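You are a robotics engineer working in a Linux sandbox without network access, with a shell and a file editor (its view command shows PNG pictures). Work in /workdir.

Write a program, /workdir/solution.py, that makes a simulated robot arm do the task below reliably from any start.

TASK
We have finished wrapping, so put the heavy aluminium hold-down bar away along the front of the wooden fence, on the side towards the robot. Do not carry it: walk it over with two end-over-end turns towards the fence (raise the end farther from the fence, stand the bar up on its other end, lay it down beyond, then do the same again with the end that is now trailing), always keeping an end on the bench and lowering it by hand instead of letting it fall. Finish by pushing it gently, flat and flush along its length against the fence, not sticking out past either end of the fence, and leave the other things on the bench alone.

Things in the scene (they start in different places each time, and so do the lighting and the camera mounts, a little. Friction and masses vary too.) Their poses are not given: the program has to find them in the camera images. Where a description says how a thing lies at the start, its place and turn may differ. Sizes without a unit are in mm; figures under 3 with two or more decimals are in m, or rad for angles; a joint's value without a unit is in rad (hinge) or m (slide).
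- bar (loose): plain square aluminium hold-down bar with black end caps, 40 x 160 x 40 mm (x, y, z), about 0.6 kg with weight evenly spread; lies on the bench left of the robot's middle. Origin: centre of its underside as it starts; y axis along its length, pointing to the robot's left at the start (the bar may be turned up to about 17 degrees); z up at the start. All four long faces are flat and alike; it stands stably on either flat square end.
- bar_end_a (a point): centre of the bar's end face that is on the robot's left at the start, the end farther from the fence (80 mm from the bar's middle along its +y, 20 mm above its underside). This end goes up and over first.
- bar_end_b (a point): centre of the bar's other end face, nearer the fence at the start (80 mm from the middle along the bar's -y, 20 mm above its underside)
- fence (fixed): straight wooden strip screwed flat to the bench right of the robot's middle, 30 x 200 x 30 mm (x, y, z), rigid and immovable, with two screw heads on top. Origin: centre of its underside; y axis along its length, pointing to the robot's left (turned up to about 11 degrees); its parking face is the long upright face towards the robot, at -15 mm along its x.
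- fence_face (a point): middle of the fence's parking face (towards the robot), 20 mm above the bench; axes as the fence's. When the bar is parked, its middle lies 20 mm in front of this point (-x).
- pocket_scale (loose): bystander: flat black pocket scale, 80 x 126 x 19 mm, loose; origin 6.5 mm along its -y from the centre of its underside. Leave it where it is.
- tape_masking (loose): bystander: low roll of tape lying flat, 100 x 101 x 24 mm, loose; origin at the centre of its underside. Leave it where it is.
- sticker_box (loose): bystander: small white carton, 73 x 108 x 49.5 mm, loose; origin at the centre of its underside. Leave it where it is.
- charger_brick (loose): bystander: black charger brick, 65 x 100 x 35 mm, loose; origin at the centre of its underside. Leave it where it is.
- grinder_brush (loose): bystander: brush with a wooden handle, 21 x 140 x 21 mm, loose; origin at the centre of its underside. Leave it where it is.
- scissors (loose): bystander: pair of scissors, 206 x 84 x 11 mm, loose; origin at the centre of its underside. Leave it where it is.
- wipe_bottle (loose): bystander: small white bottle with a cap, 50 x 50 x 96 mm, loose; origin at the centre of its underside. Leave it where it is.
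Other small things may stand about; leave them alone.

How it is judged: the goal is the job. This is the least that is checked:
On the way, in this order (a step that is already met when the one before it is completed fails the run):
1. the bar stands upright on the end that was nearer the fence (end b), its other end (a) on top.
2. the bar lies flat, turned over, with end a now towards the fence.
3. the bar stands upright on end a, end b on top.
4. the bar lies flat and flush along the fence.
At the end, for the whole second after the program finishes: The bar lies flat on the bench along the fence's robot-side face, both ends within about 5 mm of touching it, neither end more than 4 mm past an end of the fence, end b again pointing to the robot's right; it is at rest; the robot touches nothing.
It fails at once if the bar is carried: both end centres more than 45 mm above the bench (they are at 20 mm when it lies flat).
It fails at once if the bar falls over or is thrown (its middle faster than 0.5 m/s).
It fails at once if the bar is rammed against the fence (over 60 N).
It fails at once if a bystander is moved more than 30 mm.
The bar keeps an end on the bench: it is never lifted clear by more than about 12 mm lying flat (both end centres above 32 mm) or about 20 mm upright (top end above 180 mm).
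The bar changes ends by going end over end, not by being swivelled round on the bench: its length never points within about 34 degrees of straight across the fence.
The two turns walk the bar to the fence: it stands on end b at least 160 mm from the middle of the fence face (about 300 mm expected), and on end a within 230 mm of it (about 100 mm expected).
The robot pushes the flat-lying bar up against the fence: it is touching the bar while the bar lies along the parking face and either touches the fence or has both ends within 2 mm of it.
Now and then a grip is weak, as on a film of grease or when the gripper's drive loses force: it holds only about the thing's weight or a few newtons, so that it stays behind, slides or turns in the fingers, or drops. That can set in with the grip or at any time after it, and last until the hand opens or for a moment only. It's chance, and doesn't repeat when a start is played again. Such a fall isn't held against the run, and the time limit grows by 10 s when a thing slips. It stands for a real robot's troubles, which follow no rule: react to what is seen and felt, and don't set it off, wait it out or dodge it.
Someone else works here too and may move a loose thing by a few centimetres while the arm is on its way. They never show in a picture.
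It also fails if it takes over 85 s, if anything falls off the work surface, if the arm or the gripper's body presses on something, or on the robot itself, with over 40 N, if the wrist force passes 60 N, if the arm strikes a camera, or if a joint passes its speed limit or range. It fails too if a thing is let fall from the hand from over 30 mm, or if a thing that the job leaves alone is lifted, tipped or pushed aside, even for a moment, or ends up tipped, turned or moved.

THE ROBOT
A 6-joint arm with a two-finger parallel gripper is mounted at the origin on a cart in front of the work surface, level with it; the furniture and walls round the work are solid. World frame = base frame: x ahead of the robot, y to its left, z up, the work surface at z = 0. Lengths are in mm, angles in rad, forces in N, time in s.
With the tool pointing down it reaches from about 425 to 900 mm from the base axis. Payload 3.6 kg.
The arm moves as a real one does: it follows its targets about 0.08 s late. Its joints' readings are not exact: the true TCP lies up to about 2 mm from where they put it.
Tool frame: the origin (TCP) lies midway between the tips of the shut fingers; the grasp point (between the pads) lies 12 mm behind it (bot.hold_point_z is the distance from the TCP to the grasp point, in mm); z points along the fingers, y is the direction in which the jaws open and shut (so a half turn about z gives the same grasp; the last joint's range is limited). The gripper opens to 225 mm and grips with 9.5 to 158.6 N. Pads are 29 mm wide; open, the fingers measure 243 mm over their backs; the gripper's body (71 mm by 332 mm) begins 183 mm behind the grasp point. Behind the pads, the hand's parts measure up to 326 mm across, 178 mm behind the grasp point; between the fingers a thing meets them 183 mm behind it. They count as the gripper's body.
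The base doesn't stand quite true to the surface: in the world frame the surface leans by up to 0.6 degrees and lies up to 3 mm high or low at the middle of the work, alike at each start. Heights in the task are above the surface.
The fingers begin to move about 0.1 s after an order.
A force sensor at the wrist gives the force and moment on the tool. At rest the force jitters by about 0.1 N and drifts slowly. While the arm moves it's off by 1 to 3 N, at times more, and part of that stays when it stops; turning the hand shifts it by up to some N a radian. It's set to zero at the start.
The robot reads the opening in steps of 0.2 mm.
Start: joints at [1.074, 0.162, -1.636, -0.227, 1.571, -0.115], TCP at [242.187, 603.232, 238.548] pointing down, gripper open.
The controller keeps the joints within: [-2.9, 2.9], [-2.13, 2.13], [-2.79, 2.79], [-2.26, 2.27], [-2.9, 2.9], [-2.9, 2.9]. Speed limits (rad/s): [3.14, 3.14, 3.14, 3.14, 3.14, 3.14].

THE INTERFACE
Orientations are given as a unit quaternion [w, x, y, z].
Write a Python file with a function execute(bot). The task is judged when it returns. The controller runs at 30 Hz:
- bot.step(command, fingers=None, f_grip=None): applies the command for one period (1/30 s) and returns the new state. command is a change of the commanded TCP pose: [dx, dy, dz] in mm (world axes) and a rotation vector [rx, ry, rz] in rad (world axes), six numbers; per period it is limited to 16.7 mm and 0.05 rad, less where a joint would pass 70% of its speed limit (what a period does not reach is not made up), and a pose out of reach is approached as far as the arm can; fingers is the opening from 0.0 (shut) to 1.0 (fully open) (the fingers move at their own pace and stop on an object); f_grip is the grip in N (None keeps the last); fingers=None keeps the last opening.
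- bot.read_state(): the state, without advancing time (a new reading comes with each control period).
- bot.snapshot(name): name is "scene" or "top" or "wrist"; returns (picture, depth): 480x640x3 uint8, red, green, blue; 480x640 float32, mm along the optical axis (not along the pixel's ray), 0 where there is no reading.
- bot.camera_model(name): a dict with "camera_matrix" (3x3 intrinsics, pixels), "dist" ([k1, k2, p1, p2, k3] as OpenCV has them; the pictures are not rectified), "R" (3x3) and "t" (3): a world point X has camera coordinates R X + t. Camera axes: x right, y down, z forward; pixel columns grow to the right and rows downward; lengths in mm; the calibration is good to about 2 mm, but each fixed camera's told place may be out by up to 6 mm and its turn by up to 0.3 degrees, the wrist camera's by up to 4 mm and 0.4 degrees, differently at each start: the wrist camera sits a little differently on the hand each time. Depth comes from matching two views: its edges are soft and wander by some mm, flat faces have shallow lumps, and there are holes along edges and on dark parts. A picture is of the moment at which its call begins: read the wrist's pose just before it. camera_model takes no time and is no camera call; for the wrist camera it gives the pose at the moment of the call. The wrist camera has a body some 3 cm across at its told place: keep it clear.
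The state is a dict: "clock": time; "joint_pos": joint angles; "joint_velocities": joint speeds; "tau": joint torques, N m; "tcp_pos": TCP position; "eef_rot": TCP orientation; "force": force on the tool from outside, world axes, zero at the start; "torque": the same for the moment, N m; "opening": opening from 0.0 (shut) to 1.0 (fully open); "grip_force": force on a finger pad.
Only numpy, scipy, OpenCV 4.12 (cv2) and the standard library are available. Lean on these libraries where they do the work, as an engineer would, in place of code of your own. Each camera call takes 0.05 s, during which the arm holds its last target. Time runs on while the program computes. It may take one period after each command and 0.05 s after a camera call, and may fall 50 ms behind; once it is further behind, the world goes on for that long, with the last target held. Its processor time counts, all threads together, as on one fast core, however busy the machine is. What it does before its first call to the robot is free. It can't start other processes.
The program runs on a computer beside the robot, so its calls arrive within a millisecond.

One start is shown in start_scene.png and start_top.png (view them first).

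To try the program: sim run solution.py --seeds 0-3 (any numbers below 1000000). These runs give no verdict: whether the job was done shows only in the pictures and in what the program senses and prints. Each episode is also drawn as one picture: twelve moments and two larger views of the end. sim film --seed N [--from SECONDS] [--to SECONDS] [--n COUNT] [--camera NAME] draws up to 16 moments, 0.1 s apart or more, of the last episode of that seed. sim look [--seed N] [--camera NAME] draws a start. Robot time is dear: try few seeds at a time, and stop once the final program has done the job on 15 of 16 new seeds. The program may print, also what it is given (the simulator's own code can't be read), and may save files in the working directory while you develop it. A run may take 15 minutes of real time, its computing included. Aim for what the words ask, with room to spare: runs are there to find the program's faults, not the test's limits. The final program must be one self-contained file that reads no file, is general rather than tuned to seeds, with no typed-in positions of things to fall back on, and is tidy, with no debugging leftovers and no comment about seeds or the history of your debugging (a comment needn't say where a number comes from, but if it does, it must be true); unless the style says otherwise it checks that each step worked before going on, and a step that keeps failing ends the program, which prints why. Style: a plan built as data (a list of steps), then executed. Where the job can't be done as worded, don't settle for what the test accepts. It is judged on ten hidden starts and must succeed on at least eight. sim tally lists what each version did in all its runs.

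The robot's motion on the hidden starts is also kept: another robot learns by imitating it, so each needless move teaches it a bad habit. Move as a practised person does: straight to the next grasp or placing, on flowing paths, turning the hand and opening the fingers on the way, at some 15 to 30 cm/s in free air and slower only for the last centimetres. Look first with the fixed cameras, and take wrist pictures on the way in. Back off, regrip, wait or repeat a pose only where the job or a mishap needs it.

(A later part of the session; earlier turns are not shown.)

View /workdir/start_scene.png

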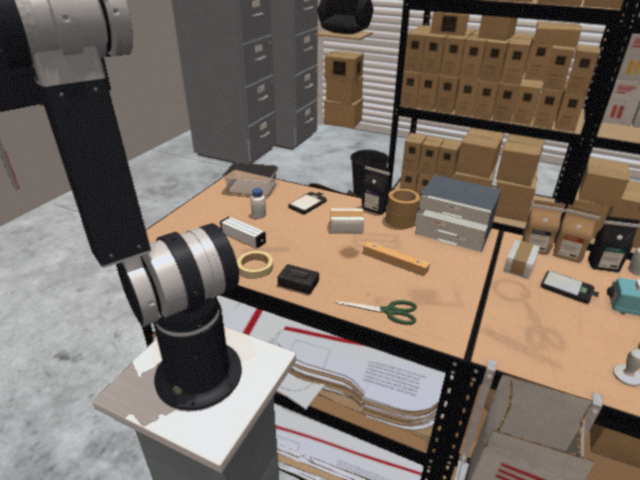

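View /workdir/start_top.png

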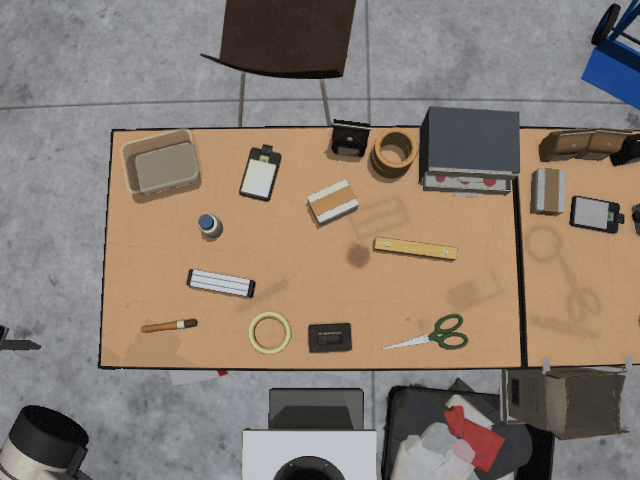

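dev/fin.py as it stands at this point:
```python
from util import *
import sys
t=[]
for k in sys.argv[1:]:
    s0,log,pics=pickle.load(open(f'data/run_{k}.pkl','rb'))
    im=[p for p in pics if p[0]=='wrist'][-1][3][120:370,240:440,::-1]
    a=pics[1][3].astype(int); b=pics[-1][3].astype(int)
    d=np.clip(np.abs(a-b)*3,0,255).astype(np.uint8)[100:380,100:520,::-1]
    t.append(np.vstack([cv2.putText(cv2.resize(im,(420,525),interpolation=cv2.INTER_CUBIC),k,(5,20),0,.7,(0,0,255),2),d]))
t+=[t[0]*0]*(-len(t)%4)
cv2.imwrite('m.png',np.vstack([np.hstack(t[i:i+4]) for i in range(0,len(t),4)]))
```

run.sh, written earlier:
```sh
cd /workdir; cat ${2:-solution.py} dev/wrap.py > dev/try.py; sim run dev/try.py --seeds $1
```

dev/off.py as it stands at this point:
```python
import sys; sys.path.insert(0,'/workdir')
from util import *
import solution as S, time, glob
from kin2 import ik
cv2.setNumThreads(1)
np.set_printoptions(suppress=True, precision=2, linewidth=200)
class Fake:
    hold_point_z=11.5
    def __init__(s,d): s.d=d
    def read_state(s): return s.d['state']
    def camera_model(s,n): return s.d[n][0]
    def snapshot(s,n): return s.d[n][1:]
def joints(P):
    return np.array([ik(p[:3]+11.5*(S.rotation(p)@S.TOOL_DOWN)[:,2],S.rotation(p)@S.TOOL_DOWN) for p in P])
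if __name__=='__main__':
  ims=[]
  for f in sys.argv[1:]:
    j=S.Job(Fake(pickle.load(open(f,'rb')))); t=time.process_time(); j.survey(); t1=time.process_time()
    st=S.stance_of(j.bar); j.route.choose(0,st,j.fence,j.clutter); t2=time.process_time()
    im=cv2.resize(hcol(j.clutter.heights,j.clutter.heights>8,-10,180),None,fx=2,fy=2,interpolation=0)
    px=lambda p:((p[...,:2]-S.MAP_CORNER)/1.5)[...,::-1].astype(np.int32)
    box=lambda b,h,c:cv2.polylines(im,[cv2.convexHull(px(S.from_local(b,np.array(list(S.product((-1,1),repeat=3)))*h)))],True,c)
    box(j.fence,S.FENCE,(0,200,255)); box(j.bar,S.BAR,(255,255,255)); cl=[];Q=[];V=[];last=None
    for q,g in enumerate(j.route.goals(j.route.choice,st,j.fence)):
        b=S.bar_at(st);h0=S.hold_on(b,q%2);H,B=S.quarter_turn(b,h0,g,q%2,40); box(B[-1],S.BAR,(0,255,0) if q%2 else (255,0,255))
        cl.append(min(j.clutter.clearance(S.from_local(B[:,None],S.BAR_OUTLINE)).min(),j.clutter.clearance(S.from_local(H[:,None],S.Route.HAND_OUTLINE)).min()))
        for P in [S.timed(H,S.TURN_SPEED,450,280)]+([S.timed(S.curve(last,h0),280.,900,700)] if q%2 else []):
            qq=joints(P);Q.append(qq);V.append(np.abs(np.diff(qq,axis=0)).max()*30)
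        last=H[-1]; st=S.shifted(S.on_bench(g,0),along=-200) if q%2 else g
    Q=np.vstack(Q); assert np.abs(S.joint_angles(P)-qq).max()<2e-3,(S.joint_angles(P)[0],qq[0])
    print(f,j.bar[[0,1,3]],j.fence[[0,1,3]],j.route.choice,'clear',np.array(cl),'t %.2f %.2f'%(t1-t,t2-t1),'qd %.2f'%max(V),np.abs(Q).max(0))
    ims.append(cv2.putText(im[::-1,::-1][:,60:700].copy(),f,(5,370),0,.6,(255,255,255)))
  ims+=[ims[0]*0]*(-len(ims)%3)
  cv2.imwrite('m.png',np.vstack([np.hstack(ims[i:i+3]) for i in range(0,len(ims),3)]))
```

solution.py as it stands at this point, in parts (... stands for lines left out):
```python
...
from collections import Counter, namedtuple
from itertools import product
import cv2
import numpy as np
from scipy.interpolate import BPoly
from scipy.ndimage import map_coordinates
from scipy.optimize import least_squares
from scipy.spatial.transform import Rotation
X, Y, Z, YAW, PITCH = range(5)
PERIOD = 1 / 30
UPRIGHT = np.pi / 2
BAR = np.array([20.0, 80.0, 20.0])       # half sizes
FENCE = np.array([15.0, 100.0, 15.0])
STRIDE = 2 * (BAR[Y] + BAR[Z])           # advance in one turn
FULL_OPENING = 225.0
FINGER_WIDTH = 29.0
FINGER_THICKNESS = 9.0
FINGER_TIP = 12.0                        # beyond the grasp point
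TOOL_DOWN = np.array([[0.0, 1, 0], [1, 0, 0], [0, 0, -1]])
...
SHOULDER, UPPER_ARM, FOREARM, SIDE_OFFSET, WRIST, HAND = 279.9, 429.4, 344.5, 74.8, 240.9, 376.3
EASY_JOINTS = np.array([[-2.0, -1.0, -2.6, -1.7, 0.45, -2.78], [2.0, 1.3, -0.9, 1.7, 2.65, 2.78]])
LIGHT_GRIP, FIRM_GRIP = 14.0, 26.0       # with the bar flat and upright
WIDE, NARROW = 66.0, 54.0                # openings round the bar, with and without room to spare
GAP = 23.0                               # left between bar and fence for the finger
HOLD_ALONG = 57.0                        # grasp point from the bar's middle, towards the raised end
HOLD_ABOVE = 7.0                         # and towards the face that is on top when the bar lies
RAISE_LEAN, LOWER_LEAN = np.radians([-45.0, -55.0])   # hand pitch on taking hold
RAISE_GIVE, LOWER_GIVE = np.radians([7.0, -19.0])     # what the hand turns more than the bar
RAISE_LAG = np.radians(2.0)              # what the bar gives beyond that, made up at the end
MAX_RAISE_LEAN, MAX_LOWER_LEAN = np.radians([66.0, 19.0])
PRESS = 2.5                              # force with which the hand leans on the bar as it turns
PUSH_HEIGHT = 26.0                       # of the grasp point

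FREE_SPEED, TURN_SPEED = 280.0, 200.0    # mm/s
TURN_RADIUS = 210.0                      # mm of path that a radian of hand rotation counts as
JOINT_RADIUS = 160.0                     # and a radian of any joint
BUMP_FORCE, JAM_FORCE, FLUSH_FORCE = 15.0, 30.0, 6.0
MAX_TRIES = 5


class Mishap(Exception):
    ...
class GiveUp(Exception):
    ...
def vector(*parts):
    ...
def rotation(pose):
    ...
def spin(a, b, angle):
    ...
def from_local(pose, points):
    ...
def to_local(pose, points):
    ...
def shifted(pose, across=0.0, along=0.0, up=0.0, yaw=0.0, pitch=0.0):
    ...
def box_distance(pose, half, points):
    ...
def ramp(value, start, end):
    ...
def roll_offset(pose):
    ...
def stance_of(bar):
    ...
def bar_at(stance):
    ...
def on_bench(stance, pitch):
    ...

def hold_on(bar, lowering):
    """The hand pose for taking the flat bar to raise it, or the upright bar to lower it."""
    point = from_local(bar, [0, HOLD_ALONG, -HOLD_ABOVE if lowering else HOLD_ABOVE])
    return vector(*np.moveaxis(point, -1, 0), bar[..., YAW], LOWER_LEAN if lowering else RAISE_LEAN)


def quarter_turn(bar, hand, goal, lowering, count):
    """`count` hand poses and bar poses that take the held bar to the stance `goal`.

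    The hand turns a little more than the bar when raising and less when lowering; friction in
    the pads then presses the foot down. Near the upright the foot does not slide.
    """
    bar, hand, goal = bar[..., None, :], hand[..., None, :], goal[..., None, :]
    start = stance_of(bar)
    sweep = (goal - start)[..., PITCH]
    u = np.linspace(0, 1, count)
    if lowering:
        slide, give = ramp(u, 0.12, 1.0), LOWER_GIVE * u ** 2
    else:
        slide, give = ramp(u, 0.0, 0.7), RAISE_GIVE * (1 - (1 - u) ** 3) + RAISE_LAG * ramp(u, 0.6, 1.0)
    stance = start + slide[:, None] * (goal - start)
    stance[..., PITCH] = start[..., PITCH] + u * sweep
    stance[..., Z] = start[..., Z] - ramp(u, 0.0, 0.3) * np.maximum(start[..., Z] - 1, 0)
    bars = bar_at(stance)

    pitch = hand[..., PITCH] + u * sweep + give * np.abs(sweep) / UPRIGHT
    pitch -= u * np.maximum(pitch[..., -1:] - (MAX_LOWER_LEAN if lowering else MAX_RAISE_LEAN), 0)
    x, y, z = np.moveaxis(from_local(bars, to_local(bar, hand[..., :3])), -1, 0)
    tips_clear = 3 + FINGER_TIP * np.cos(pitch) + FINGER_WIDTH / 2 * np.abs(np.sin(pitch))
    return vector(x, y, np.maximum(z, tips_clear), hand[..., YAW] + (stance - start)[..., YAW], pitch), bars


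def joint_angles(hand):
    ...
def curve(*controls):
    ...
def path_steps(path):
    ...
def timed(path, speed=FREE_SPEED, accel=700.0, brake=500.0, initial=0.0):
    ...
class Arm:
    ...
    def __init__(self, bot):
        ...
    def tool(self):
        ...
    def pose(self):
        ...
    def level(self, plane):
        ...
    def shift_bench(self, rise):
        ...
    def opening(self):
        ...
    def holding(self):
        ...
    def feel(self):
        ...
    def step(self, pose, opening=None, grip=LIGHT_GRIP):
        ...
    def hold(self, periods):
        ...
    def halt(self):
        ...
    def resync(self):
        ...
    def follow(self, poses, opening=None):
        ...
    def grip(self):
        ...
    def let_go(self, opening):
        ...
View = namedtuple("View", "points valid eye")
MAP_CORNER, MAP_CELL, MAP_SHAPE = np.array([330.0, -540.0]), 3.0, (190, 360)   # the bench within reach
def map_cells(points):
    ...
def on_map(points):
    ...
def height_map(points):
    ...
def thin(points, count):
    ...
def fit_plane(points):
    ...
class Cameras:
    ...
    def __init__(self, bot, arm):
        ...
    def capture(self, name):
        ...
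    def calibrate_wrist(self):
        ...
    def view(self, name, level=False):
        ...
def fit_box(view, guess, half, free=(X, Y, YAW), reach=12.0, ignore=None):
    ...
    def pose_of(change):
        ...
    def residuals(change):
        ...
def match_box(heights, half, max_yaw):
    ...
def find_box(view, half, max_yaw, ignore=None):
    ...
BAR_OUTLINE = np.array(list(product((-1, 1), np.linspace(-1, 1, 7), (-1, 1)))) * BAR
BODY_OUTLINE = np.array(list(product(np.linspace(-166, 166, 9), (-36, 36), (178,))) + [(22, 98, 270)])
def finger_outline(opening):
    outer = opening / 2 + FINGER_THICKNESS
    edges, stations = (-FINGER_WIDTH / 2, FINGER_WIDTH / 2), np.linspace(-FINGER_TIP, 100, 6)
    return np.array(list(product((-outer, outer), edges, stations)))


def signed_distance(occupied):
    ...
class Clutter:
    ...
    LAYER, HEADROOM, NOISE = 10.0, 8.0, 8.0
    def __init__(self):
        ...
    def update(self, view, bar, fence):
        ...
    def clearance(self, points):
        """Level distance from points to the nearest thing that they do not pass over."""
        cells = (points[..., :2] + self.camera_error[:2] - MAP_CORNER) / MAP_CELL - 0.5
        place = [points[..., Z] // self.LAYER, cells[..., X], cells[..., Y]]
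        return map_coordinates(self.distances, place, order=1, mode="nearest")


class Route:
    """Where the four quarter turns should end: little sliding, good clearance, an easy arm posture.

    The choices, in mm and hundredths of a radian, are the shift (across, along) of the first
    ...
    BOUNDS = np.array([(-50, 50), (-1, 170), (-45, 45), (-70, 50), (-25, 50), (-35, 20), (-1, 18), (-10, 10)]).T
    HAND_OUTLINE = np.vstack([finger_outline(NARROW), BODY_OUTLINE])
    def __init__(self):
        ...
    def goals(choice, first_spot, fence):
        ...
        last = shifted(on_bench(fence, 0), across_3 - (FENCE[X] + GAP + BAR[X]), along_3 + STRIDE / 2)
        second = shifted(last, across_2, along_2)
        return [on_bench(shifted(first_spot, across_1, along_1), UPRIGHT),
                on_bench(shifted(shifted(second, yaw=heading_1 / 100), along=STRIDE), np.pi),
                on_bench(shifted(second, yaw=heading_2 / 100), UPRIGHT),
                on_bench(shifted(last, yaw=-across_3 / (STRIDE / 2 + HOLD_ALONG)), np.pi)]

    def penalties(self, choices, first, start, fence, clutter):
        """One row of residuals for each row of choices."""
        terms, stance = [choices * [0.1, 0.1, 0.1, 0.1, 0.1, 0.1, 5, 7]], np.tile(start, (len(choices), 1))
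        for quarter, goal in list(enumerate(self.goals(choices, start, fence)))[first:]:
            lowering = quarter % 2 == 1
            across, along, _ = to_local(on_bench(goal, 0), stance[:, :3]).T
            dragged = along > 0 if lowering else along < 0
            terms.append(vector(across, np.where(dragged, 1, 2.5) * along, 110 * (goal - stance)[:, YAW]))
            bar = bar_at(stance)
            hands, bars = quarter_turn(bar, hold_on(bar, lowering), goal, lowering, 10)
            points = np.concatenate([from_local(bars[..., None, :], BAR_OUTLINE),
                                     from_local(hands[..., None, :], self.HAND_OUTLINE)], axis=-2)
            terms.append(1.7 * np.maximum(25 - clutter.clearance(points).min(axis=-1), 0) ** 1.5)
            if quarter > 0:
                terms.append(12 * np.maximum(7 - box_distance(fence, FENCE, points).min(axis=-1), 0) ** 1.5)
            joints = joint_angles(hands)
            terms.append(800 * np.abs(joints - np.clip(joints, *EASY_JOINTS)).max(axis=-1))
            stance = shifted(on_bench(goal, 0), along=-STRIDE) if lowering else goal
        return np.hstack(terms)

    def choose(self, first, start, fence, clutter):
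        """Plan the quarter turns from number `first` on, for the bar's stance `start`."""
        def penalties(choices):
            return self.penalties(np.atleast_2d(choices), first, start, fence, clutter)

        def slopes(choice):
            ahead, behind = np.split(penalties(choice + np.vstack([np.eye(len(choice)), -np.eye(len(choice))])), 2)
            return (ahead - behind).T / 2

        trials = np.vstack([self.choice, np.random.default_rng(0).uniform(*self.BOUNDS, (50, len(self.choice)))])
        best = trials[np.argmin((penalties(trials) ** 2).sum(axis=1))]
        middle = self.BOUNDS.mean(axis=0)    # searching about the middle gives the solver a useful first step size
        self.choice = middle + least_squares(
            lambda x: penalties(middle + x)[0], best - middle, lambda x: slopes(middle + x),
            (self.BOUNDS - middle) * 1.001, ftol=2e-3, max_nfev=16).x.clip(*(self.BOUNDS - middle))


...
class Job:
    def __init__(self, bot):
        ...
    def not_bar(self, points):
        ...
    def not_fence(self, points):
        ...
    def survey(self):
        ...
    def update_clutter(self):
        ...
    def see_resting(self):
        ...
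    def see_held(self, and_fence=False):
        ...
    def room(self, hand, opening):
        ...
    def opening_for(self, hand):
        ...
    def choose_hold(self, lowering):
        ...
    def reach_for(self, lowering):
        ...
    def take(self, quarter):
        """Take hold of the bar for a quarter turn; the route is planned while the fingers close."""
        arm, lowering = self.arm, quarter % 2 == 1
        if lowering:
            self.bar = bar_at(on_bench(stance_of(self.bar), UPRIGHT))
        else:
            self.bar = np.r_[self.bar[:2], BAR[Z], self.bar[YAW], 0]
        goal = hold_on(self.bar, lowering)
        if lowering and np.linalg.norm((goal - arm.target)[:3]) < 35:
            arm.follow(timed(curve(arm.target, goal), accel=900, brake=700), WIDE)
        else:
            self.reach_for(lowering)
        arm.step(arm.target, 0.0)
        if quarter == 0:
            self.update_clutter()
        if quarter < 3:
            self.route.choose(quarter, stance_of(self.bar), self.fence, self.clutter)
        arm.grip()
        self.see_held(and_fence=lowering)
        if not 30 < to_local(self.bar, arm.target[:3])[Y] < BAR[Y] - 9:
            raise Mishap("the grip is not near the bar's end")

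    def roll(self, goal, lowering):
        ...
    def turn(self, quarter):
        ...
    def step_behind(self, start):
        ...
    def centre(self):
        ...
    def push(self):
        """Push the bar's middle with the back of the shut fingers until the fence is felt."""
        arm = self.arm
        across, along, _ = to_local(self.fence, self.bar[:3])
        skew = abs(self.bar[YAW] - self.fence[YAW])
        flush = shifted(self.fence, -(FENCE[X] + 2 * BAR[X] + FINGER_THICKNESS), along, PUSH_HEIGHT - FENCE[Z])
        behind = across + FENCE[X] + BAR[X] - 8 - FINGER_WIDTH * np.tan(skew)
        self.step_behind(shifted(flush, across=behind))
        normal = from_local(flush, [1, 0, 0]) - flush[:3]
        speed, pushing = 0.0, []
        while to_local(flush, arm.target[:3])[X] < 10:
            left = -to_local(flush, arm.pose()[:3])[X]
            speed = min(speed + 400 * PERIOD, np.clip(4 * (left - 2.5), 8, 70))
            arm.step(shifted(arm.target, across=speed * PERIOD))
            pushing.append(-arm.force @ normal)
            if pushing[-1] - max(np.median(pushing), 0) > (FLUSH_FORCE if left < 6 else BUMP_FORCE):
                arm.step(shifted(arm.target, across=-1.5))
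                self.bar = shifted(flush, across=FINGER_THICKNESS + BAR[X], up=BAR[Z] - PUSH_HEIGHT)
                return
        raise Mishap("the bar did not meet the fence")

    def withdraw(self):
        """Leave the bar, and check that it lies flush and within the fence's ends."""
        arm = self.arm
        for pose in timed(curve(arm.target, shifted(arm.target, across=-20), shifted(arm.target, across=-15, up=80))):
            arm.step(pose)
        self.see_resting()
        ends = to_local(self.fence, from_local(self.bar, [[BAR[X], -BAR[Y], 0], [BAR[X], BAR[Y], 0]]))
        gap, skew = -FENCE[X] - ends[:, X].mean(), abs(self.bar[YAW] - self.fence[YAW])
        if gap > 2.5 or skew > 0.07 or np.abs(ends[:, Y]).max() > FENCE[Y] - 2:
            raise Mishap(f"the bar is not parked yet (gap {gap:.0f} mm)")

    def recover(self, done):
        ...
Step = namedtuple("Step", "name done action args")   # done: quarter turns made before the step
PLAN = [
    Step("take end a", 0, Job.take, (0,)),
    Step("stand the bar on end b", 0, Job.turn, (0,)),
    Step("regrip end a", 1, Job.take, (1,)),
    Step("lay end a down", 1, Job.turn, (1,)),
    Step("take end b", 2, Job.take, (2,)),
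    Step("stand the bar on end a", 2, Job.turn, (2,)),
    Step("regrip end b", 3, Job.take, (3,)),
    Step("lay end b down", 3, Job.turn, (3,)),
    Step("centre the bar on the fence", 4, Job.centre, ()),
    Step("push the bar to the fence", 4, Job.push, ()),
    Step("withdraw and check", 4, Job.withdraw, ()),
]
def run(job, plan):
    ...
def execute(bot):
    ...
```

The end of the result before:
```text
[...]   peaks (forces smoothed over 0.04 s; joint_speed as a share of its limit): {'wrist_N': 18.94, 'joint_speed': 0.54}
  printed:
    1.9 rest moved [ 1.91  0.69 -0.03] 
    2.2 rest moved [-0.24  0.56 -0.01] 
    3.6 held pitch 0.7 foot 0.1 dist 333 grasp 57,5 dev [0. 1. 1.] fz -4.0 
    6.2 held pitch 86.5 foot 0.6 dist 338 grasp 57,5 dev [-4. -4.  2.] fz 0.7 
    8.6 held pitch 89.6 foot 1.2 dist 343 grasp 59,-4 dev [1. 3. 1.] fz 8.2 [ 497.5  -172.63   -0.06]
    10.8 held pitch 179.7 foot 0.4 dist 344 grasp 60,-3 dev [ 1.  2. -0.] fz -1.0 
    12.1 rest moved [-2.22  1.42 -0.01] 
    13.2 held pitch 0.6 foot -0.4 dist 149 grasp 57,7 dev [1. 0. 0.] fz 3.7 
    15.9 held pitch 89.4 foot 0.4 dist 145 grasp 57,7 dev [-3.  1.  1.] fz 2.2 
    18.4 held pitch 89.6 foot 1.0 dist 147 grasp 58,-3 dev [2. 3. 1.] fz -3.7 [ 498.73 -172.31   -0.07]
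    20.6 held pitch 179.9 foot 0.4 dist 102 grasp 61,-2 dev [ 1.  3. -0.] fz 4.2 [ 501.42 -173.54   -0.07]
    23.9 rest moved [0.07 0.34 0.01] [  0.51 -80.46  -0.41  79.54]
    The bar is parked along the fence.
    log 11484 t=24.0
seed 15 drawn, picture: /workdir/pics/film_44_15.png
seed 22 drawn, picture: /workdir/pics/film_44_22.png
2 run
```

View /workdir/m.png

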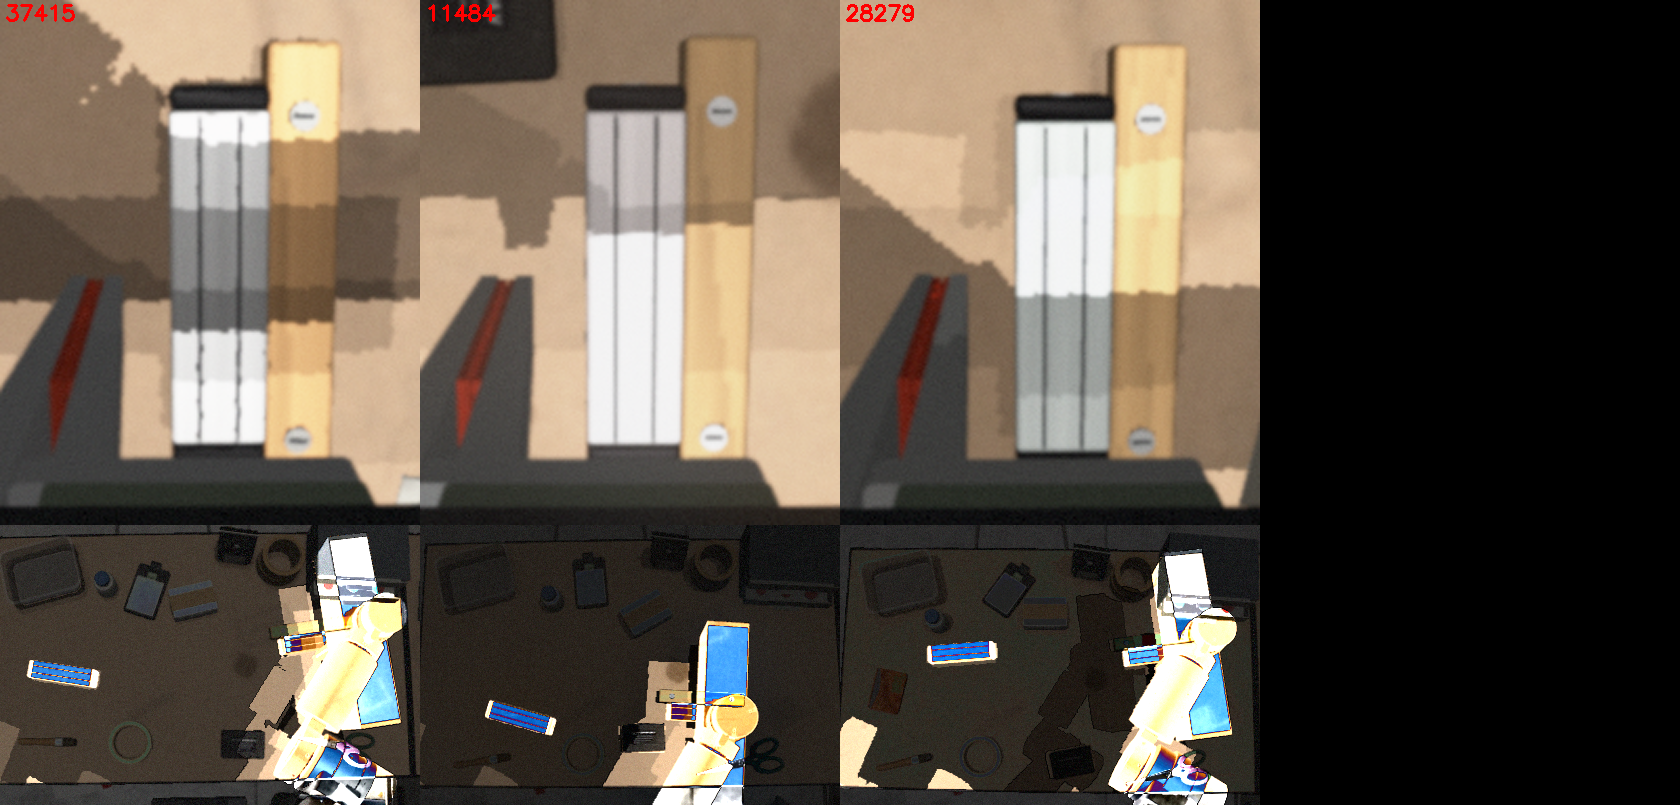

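```bash
cd /workdir; python3 - <<'E'
s=open('solution.py').read()
def rep(a,b,n=1):
    global s
    assert s.count(a)==n,a
    s=s.replace(a,b)
rep("def penalties(self, choices, first, start, fence, clutter):","def penalties(self, choices, first, start, hand, fence, clutter):")
rep("            hands, bars = quarter_turn(bar, hold_on(bar, lowering), goal, lowering, 10)\n","            hands, bars = quarter_turn(bar, hand if quarter == first else hold_on(bar, lowering), goal, lowering, 10)\n")
rep('''def choose(self, first, start, fence, clutter):
        """Plan the quarter turns from number `first` on, for the bar's stance `start`."""''','''def choose(self, first, start, hand, fence, clutter):
        """Plan the quarter turns from number `first` on, for a bar at the stance `start`, held by `hand`."""''')
rep("first, start, fence, clutter)\n\n        def slopes","first, start, hand, fence, clutter)\n\n        def slopes")
rep("stance_of(self.bar), self.fence, self.clutter)","stance_of(self.bar), arm.target, self.fence, self.clutter)")
open('solution.py','w').write(s)
E
sed -i 's/choose(0,st,j.fence/choose(0,st,S.hold_on(j.bar,0),j.fence/' dev/off.py; python3 dev/off.py data/s{15,9}.pkl
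cat > dev/ends.py <<'E'
import sys,glob,subprocess,cv2,numpy as np,re
t=[]
for s in sys.argv[1:]:
    f=max(glob.glob(f'pics/film_*_{s}.png'),key=lambda p:int(p.split('_')[1])); im=cv2.imread(f)
    look=cv2.imread(subprocess.run(['sim','look','--seed',s,'--camera','top'],capture_output=True,text=True).stdout.split()[-1])
    top=im[675:,600:]; look=cv2.resize(look,(600,450),interpolation=cv2.INTER_AREA)
    w=im[675+90:675+350,200:420]
    b=(top*.5+look*.5).astype(np.uint8)[90:350,80:500]
    t.append(cv2.putText(np.hstack([cv2.resize(w,None,fx=1.5,fy=1.5),cv2.resize(b,None,fx=1.5,fy=1.5)]),s,(5,25),0,.8,(0,0,255),2))
t+=[t[0]*0]*(len(t)%2)
cv2.imwrite('m.png',np.vstack([np.hstack(t[i:i+2]) for i in range(0,len(t),2)]))
E
sim run solution.py --seeds 100-107; python3 dev/ends.py $(seq 100 107)
```

View /workdir/m.png

```text
data/s15.pkl [454.39 256.9   -0.24] [ 500.11 -169.31   -0.07] [ 48.89  29.71 -29.34  13.69  48.28 -35.    18.   -10.  ] clear [39.   16.06 13.03  2.27] t 0.83 0.24 qd 1.74 [0.88 0.72 2.56 1.15 2.48 2.27]
data/s9.pkl [643.25  79.08   0.14] [ 677.37 -257.8     0.2 ] [-19.95  41.1  -22.64   6.51  -5.75 -11.49   0.67  -0.73] clear [22.96 23.37 24.9  40.1 ] t 0.23 0.22 qd 1.73 [0.75 0.74 2.19 1.1  2.27 2.65]
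seed 100: ran (25.89 s, 0.31 s of it while the program computed)
  peaks (forces smoothed over 0.04 s; joint_speed as a share of its limit): {'wrist_N': 15.08, 'joint_speed': 0.55}
  printed:
    The bar is parked along the fence.
seed 101: stopped at 27.37 s: the force at the wrist passed 60 N (27.37 s, 0.68 s of it while the program computed)
  peaks (forces smoothed over 0.04 s; joint_speed as a share of its limit): {'wrist_N': 75.91, 'joint_speed': 0.51}
  printed:
    stand the bar on end b: the bar slipped out of the fingers
seed 102: ran (24.59 s, 0.31 s of it while the program computed)
  peaks (forces smoothed over 0.04 s; joint_speed as a share of its limit): {'wrist_N': 24.14, 'joint_speed': 0.48}; upsets: ['bar was moved 26 mm at 1.6 s']
  printed:
    The bar is parked along the fence.
seed 103: ran (25.25 s, 0.43 s of it while the program computed)
  peaks (forces smoothed over 0.04 s; joint_speed as a share of its limit): {'wrist_N': 19.02, 'joint_speed': 0.54}; upsets: ['bar was moved 18 mm at 1.7 s']
  printed:
    The bar is parked along the fence.
seed 104: ran (25.32 s, 0.78 s of it while the program computed)
  peaks (forces smoothed over 0.04 s; joint_speed as a share of its limit): {'wrist_N': 20.06, 'joint_speed': 0.55}
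  printed:
    The bar is parked along the fence.
seed 105: ran (25.19 s, 0.34 s of it while the program computed)
  peaks (forces smoothed over 0.04 s; joint_speed as a share of its limit): {'wrist_N': 19.76, 'joint_speed': 0.54}; upsets: ['bar was moved 29 mm at 1.8 s']
  printed:
    The bar is parked along the fence.
seed 106: ran (25.22 s, 0.5 s of it while the program computed)
  peaks (forces smoothed over 0.04 s; joint_speed as a share of its limit): {'wrist_N': 20.2, 'joint_speed': 0.42}
  printed:
    The bar is parked along the fence.
seed 107: ran (25.45 s, 0.38 s of it while the program computed)
  peaks (forces smoothed over 0.04 s; joint_speed as a share of its limit): {'wrist_N': 18.8, 'joint_speed': 0.53}
  printed:
    The bar is parked along the fence.
seed 100 drawn, picture: /workdir/pics/film_52_100.png
seed 101 drawn, picture: /workdir/pics/film_52_101.png
seed 102 drawn, picture: /workdir/pics/film_52_102.png
seed 103 drawn, picture: /workdir/pics/film_52_103.png
seed 104 drawn, picture: /workdir/pics/film_52_104.png
seed 105 drawn, picture: /workdir/pics/film_52_105.png
seed 106 drawn, picture: /workdir/pics/film_52_106.png
seed 107 drawn, picture: /workdir/pics/film_52_107.png
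8 run
```

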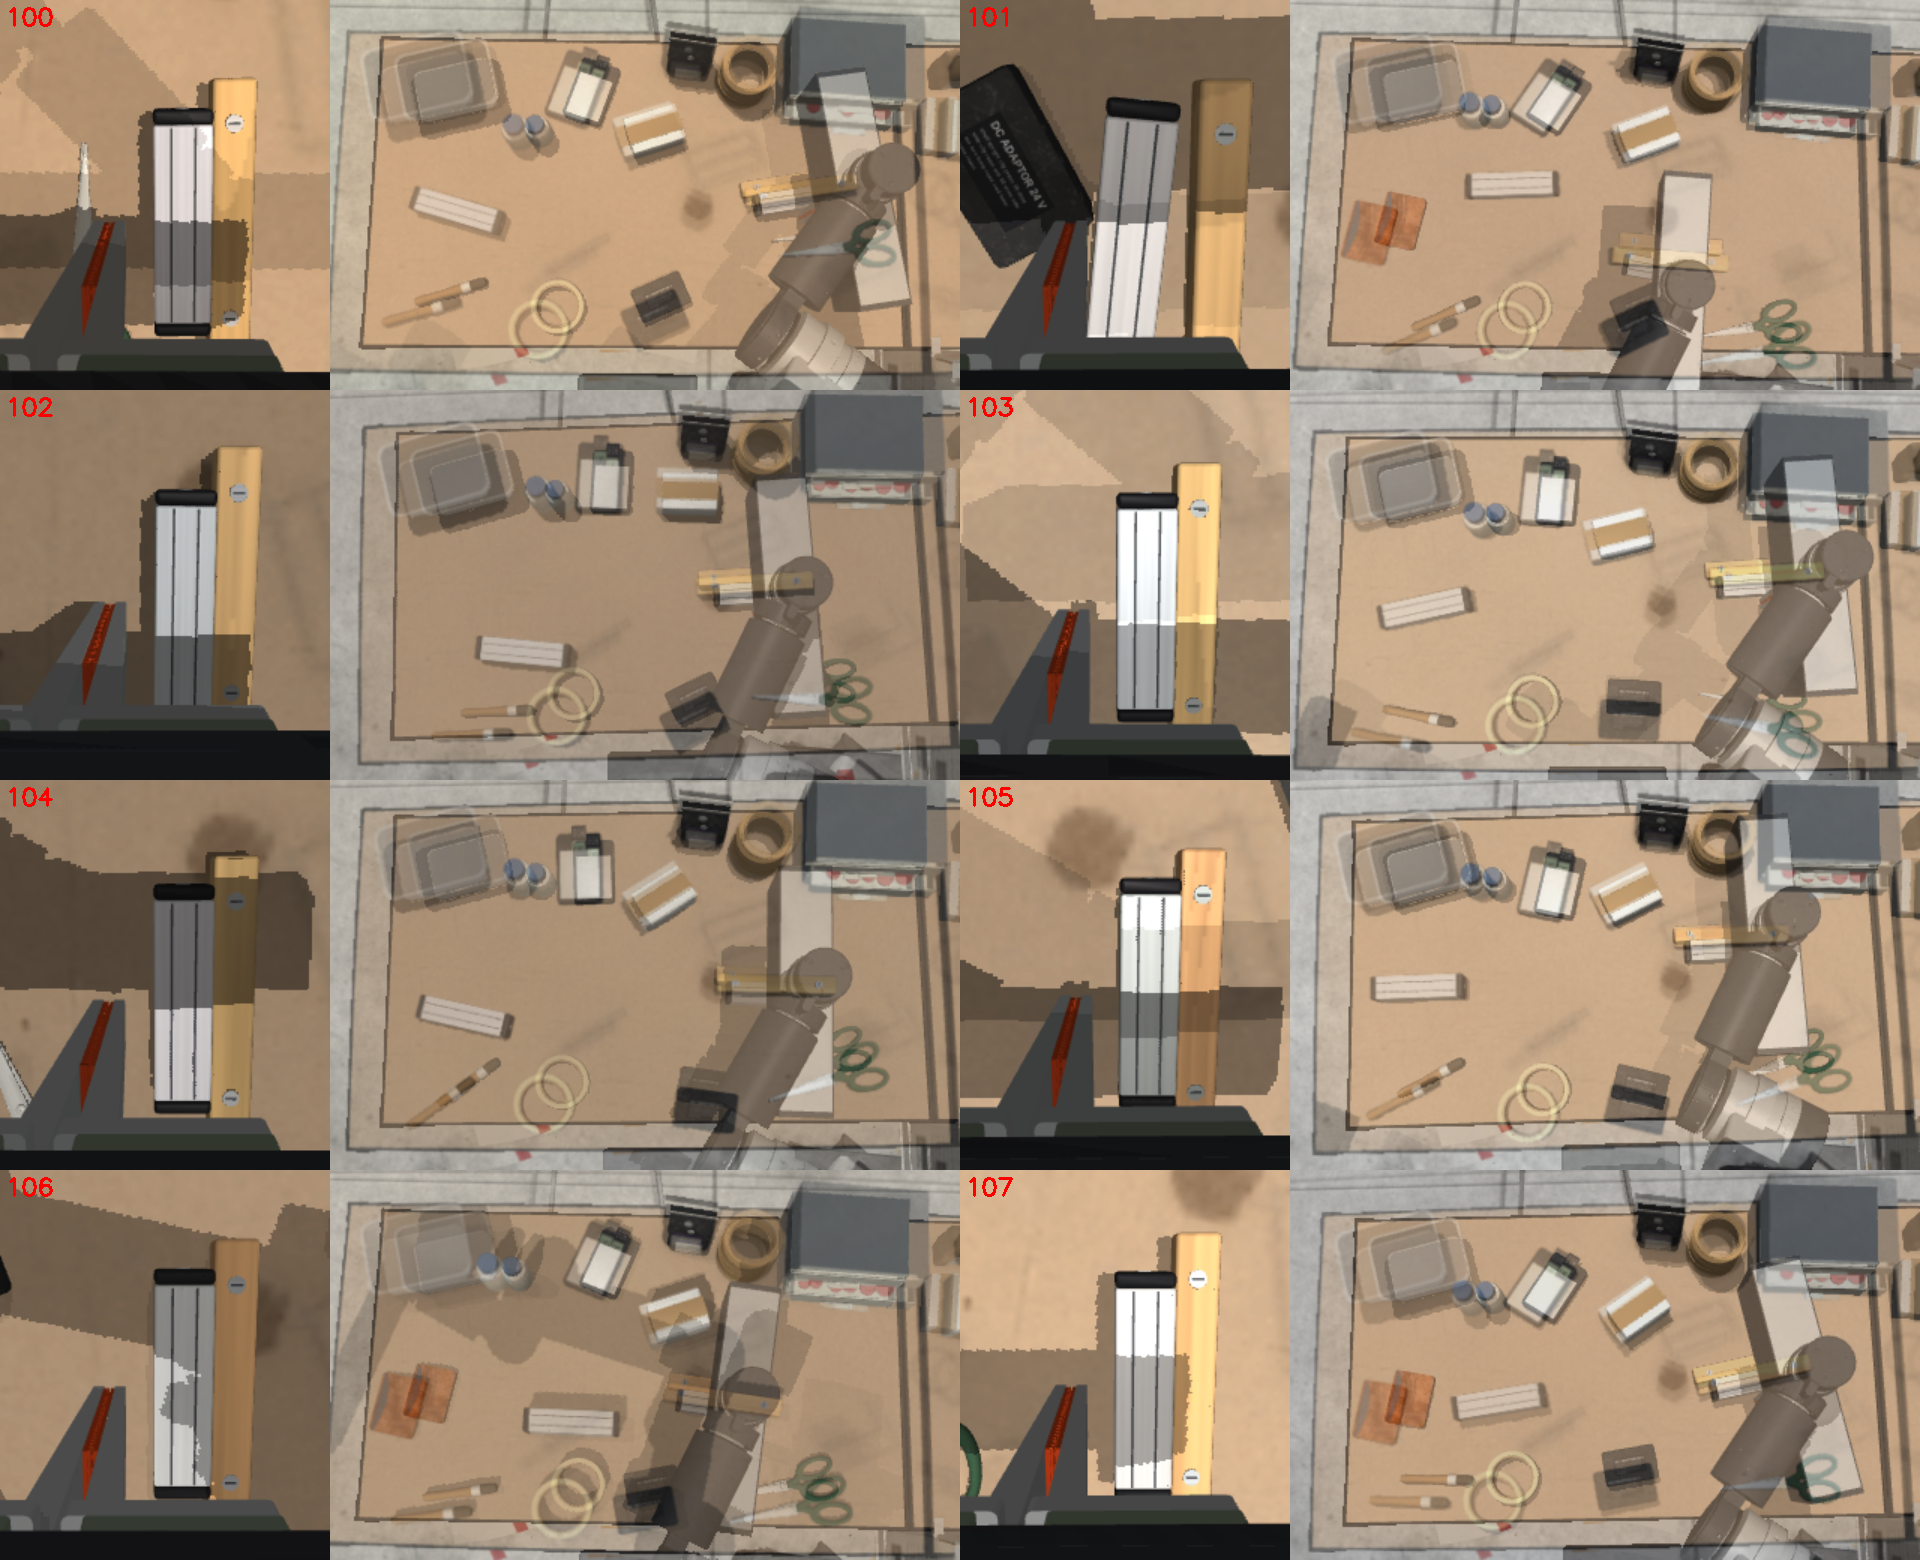

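```bash
cd /workdir; python3 - <<'E'
s=open('solution.py').read()
def rep(a,b,n=1):
    global s
    assert s.count(a)==n,a
    s=s.replace(a,b)
rep('''def quarter_turn(''','''def push_starts(bar, fence):
    """Hand poses with the shut fingers just behind the lying bar, from its middle outwards."""
    bar = on_bench(bar, 0)[..., None, :]
    skew = bar[..., YAW] - fence[YAW]
    side = shifted(bar, -BAR[X], PUSH_OFFSETS, PUSH_HEIGHT, -skew)
    return shifted(side, across=-(FINGER_THICKNESS + 7 + FINGER_WIDTH / 2 * np.abs(np.tan(skew))))


def quarter_turn(''')
rep('''PUSH_HEIGHT = 26.0                       # of the grasp point
''','''PUSH_HEIGHT = 26.0                       # of the grasp point
PUSH_OFFSETS = np.array([0, -12, 12, -24, 24, -36, 36, -48, 48])   # from the bar's middle, best first
''')
rep('''    edges, stations = (-FINGER_WIDTH / 2, FINGER_WIDTH / 2), np.linspace''','''    edges, stations = (-FINGER_WIDTH / 2, FINGER_WIDTH / 2), np.linspace''')
rep('''        return map_coordinates(self.distances, place, order=1, mode="nearest")
''','''        return map_coordinates(self.distances, place, order=1, mode="nearest")

    def push_room(self, starts):
        """The clearance of the shut fingers' tips at each of these hand poses."""
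        tips = [(x, y, -FINGER_TIP) for x in (-FINGER_THICKNESS, 0) for y in np.linspace(-0.5, 0.5, 5) * FINGER_WIDTH]
        return self.clearance(from_local(starts[..., None, :], tips)).min(axis=-1)
''')
rep('''        return np.hstack(terms)
''','''        room = clutter.push_room(push_starts(bars[:, -1], fence)).max(axis=-1, keepdims=True)
        return np.hstack([*terms, 5 * np.maximum(20 - room, 0) ** 1.5])
''')
a=s.index('        """Push the bar\'s middle with'); b=s.index("        normal = from_local(flush")
s=s[:a]+'''        """Push with the back of the shut fingers, as near the middle as there is room, until the fence is felt."""
        arm = self.arm
        starts = push_starts(self.bar, self.fence)
        best = np.argmax(np.minimum(self.clutter.push_room(starts), 14))
        along = to_local(self.fence, starts[best, :3])[Y]
        flush = shifted(self.fence, -(FENCE[X] + 2 * BAR[X] + FINGER_THICKNESS), along, PUSH_HEIGHT - FENCE[Z])
        firm = FLUSH_FORCE * BAR[Y] / (BAR[Y] - abs(PUSH_OFFSETS[best]))    # less leverage to swing the far end in
        self.step_behind(starts[best])
'''+s[b:]
rep("(FLUSH_FORCE if left < 6 else BUMP_FORCE)","(firm if left < 6 else BUMP_FORCE)")
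rep("self.bar = shifted(flush, across=FINGER_THICKNESS + BAR[X], up=BAR[Z] - PUSH_HEIGHT)","self.bar = shifted(flush, FINGER_THICKNESS + BAR[X], -PUSH_OFFSETS[best], BAR[Z] - PUSH_HEIGHT)")
rep('''        for pose in timed(curve(arm.target, shifted(arm.target, across=-20), shifted(arm.target, across=-15, up=80))):
''','''        above = shifted(self.bar, across=-(BAR[X] + FINGER_THICKNESS + 12), up=90)
        for pose in timed(curve(arm.target, shifted(arm.target, -12, up=15), shifted(arm.target, -10, up=60), above)):
''')
open('solution.py','w').write(s)
E
awk 'length>120' solution.py; sh dev/run.sh 101; python3 dev/fin.py $(ls -t data/run_* | head -1 | grep -o '[0-9]\+'); f=$(sim film --seed 100 --n 2 --camera top | grep -o '/workdir.*png'); python3 -c "import cv2;print(cv2.imread('$f').shape)"; cp $f m2.png
```

View /workdir/m.png

View /workdir/m2.png

```text
seed 101: ran (25.7 s, 0.57 s of it while the program computed)
  peaks (forces smoothed over 0.04 s; joint_speed as a share of its limit): {'wrist_N': 25.81, 'joint_speed': 0.53}
  printed:
    2.3 rest moved [-3.07 -1.76 -0.05] 
    2.6 rest moved [-1.61  0.03 -0.01] 
    3.4 update_clutter None [618.16 141.82   0.05   0.  ] [ 494.98 -143.2    -0.07] [4.17 3.71 0.  ]
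    3.8 held pitch -0.1 foot 1.0 dist 233 grasp 58,7 dev [ 0. -0.  1.] fz 0.3 
    6.5 held pitch 88.9 foot 0.5 dist 268 grasp 58,7 dev [-2. -1. -0.] fz -0.9 
    8.9 held pitch 89.9 foot 0.3 dist 260 grasp 58,-6 dev [0. 1. 0.] fz -2.6 [ 494.65 -133.34   -0.07]
    11.2 held pitch 179.8 foot 0.4 dist 285 grasp 58,-6 dev [ 1. -0.  0.] fz -2.1 
    12.5 rest moved [-2.91  0.41  0.  ] 
    13.6 held pitch -0.0 foot 0.8 dist 100 grasp 58,7 dev [ 0. -1.  1.] fz 1.2 
    16.3 held pitch 87.2 foot 0.4 dist 121 grasp 58,7 dev [-3. -2.  0.] fz -0.2 
    18.7 held pitch 89.7 foot 0.3 dist 122 grasp 58,-5 dev [-0.  1.  0.] fz -1.2 [ 496.07 -133.07   -0.06]
    20.9 held pitch 180.0 foot 0.4 dist 111 grasp 60,-5 dev [2. 2. 0.] fz 4.2 [ 497.81 -133.07   -0.05]
    24.3 rest moved [-0.51 -2.9   0.  ] [ -0.12 -70.85  -0.6   89.15]
    The bar is parked along the fence.
    log 45787 t=24.4
seed 101 drawn, picture: /workdir/pics/film_53_101.png
1 run
(450, 1200, 3)
```

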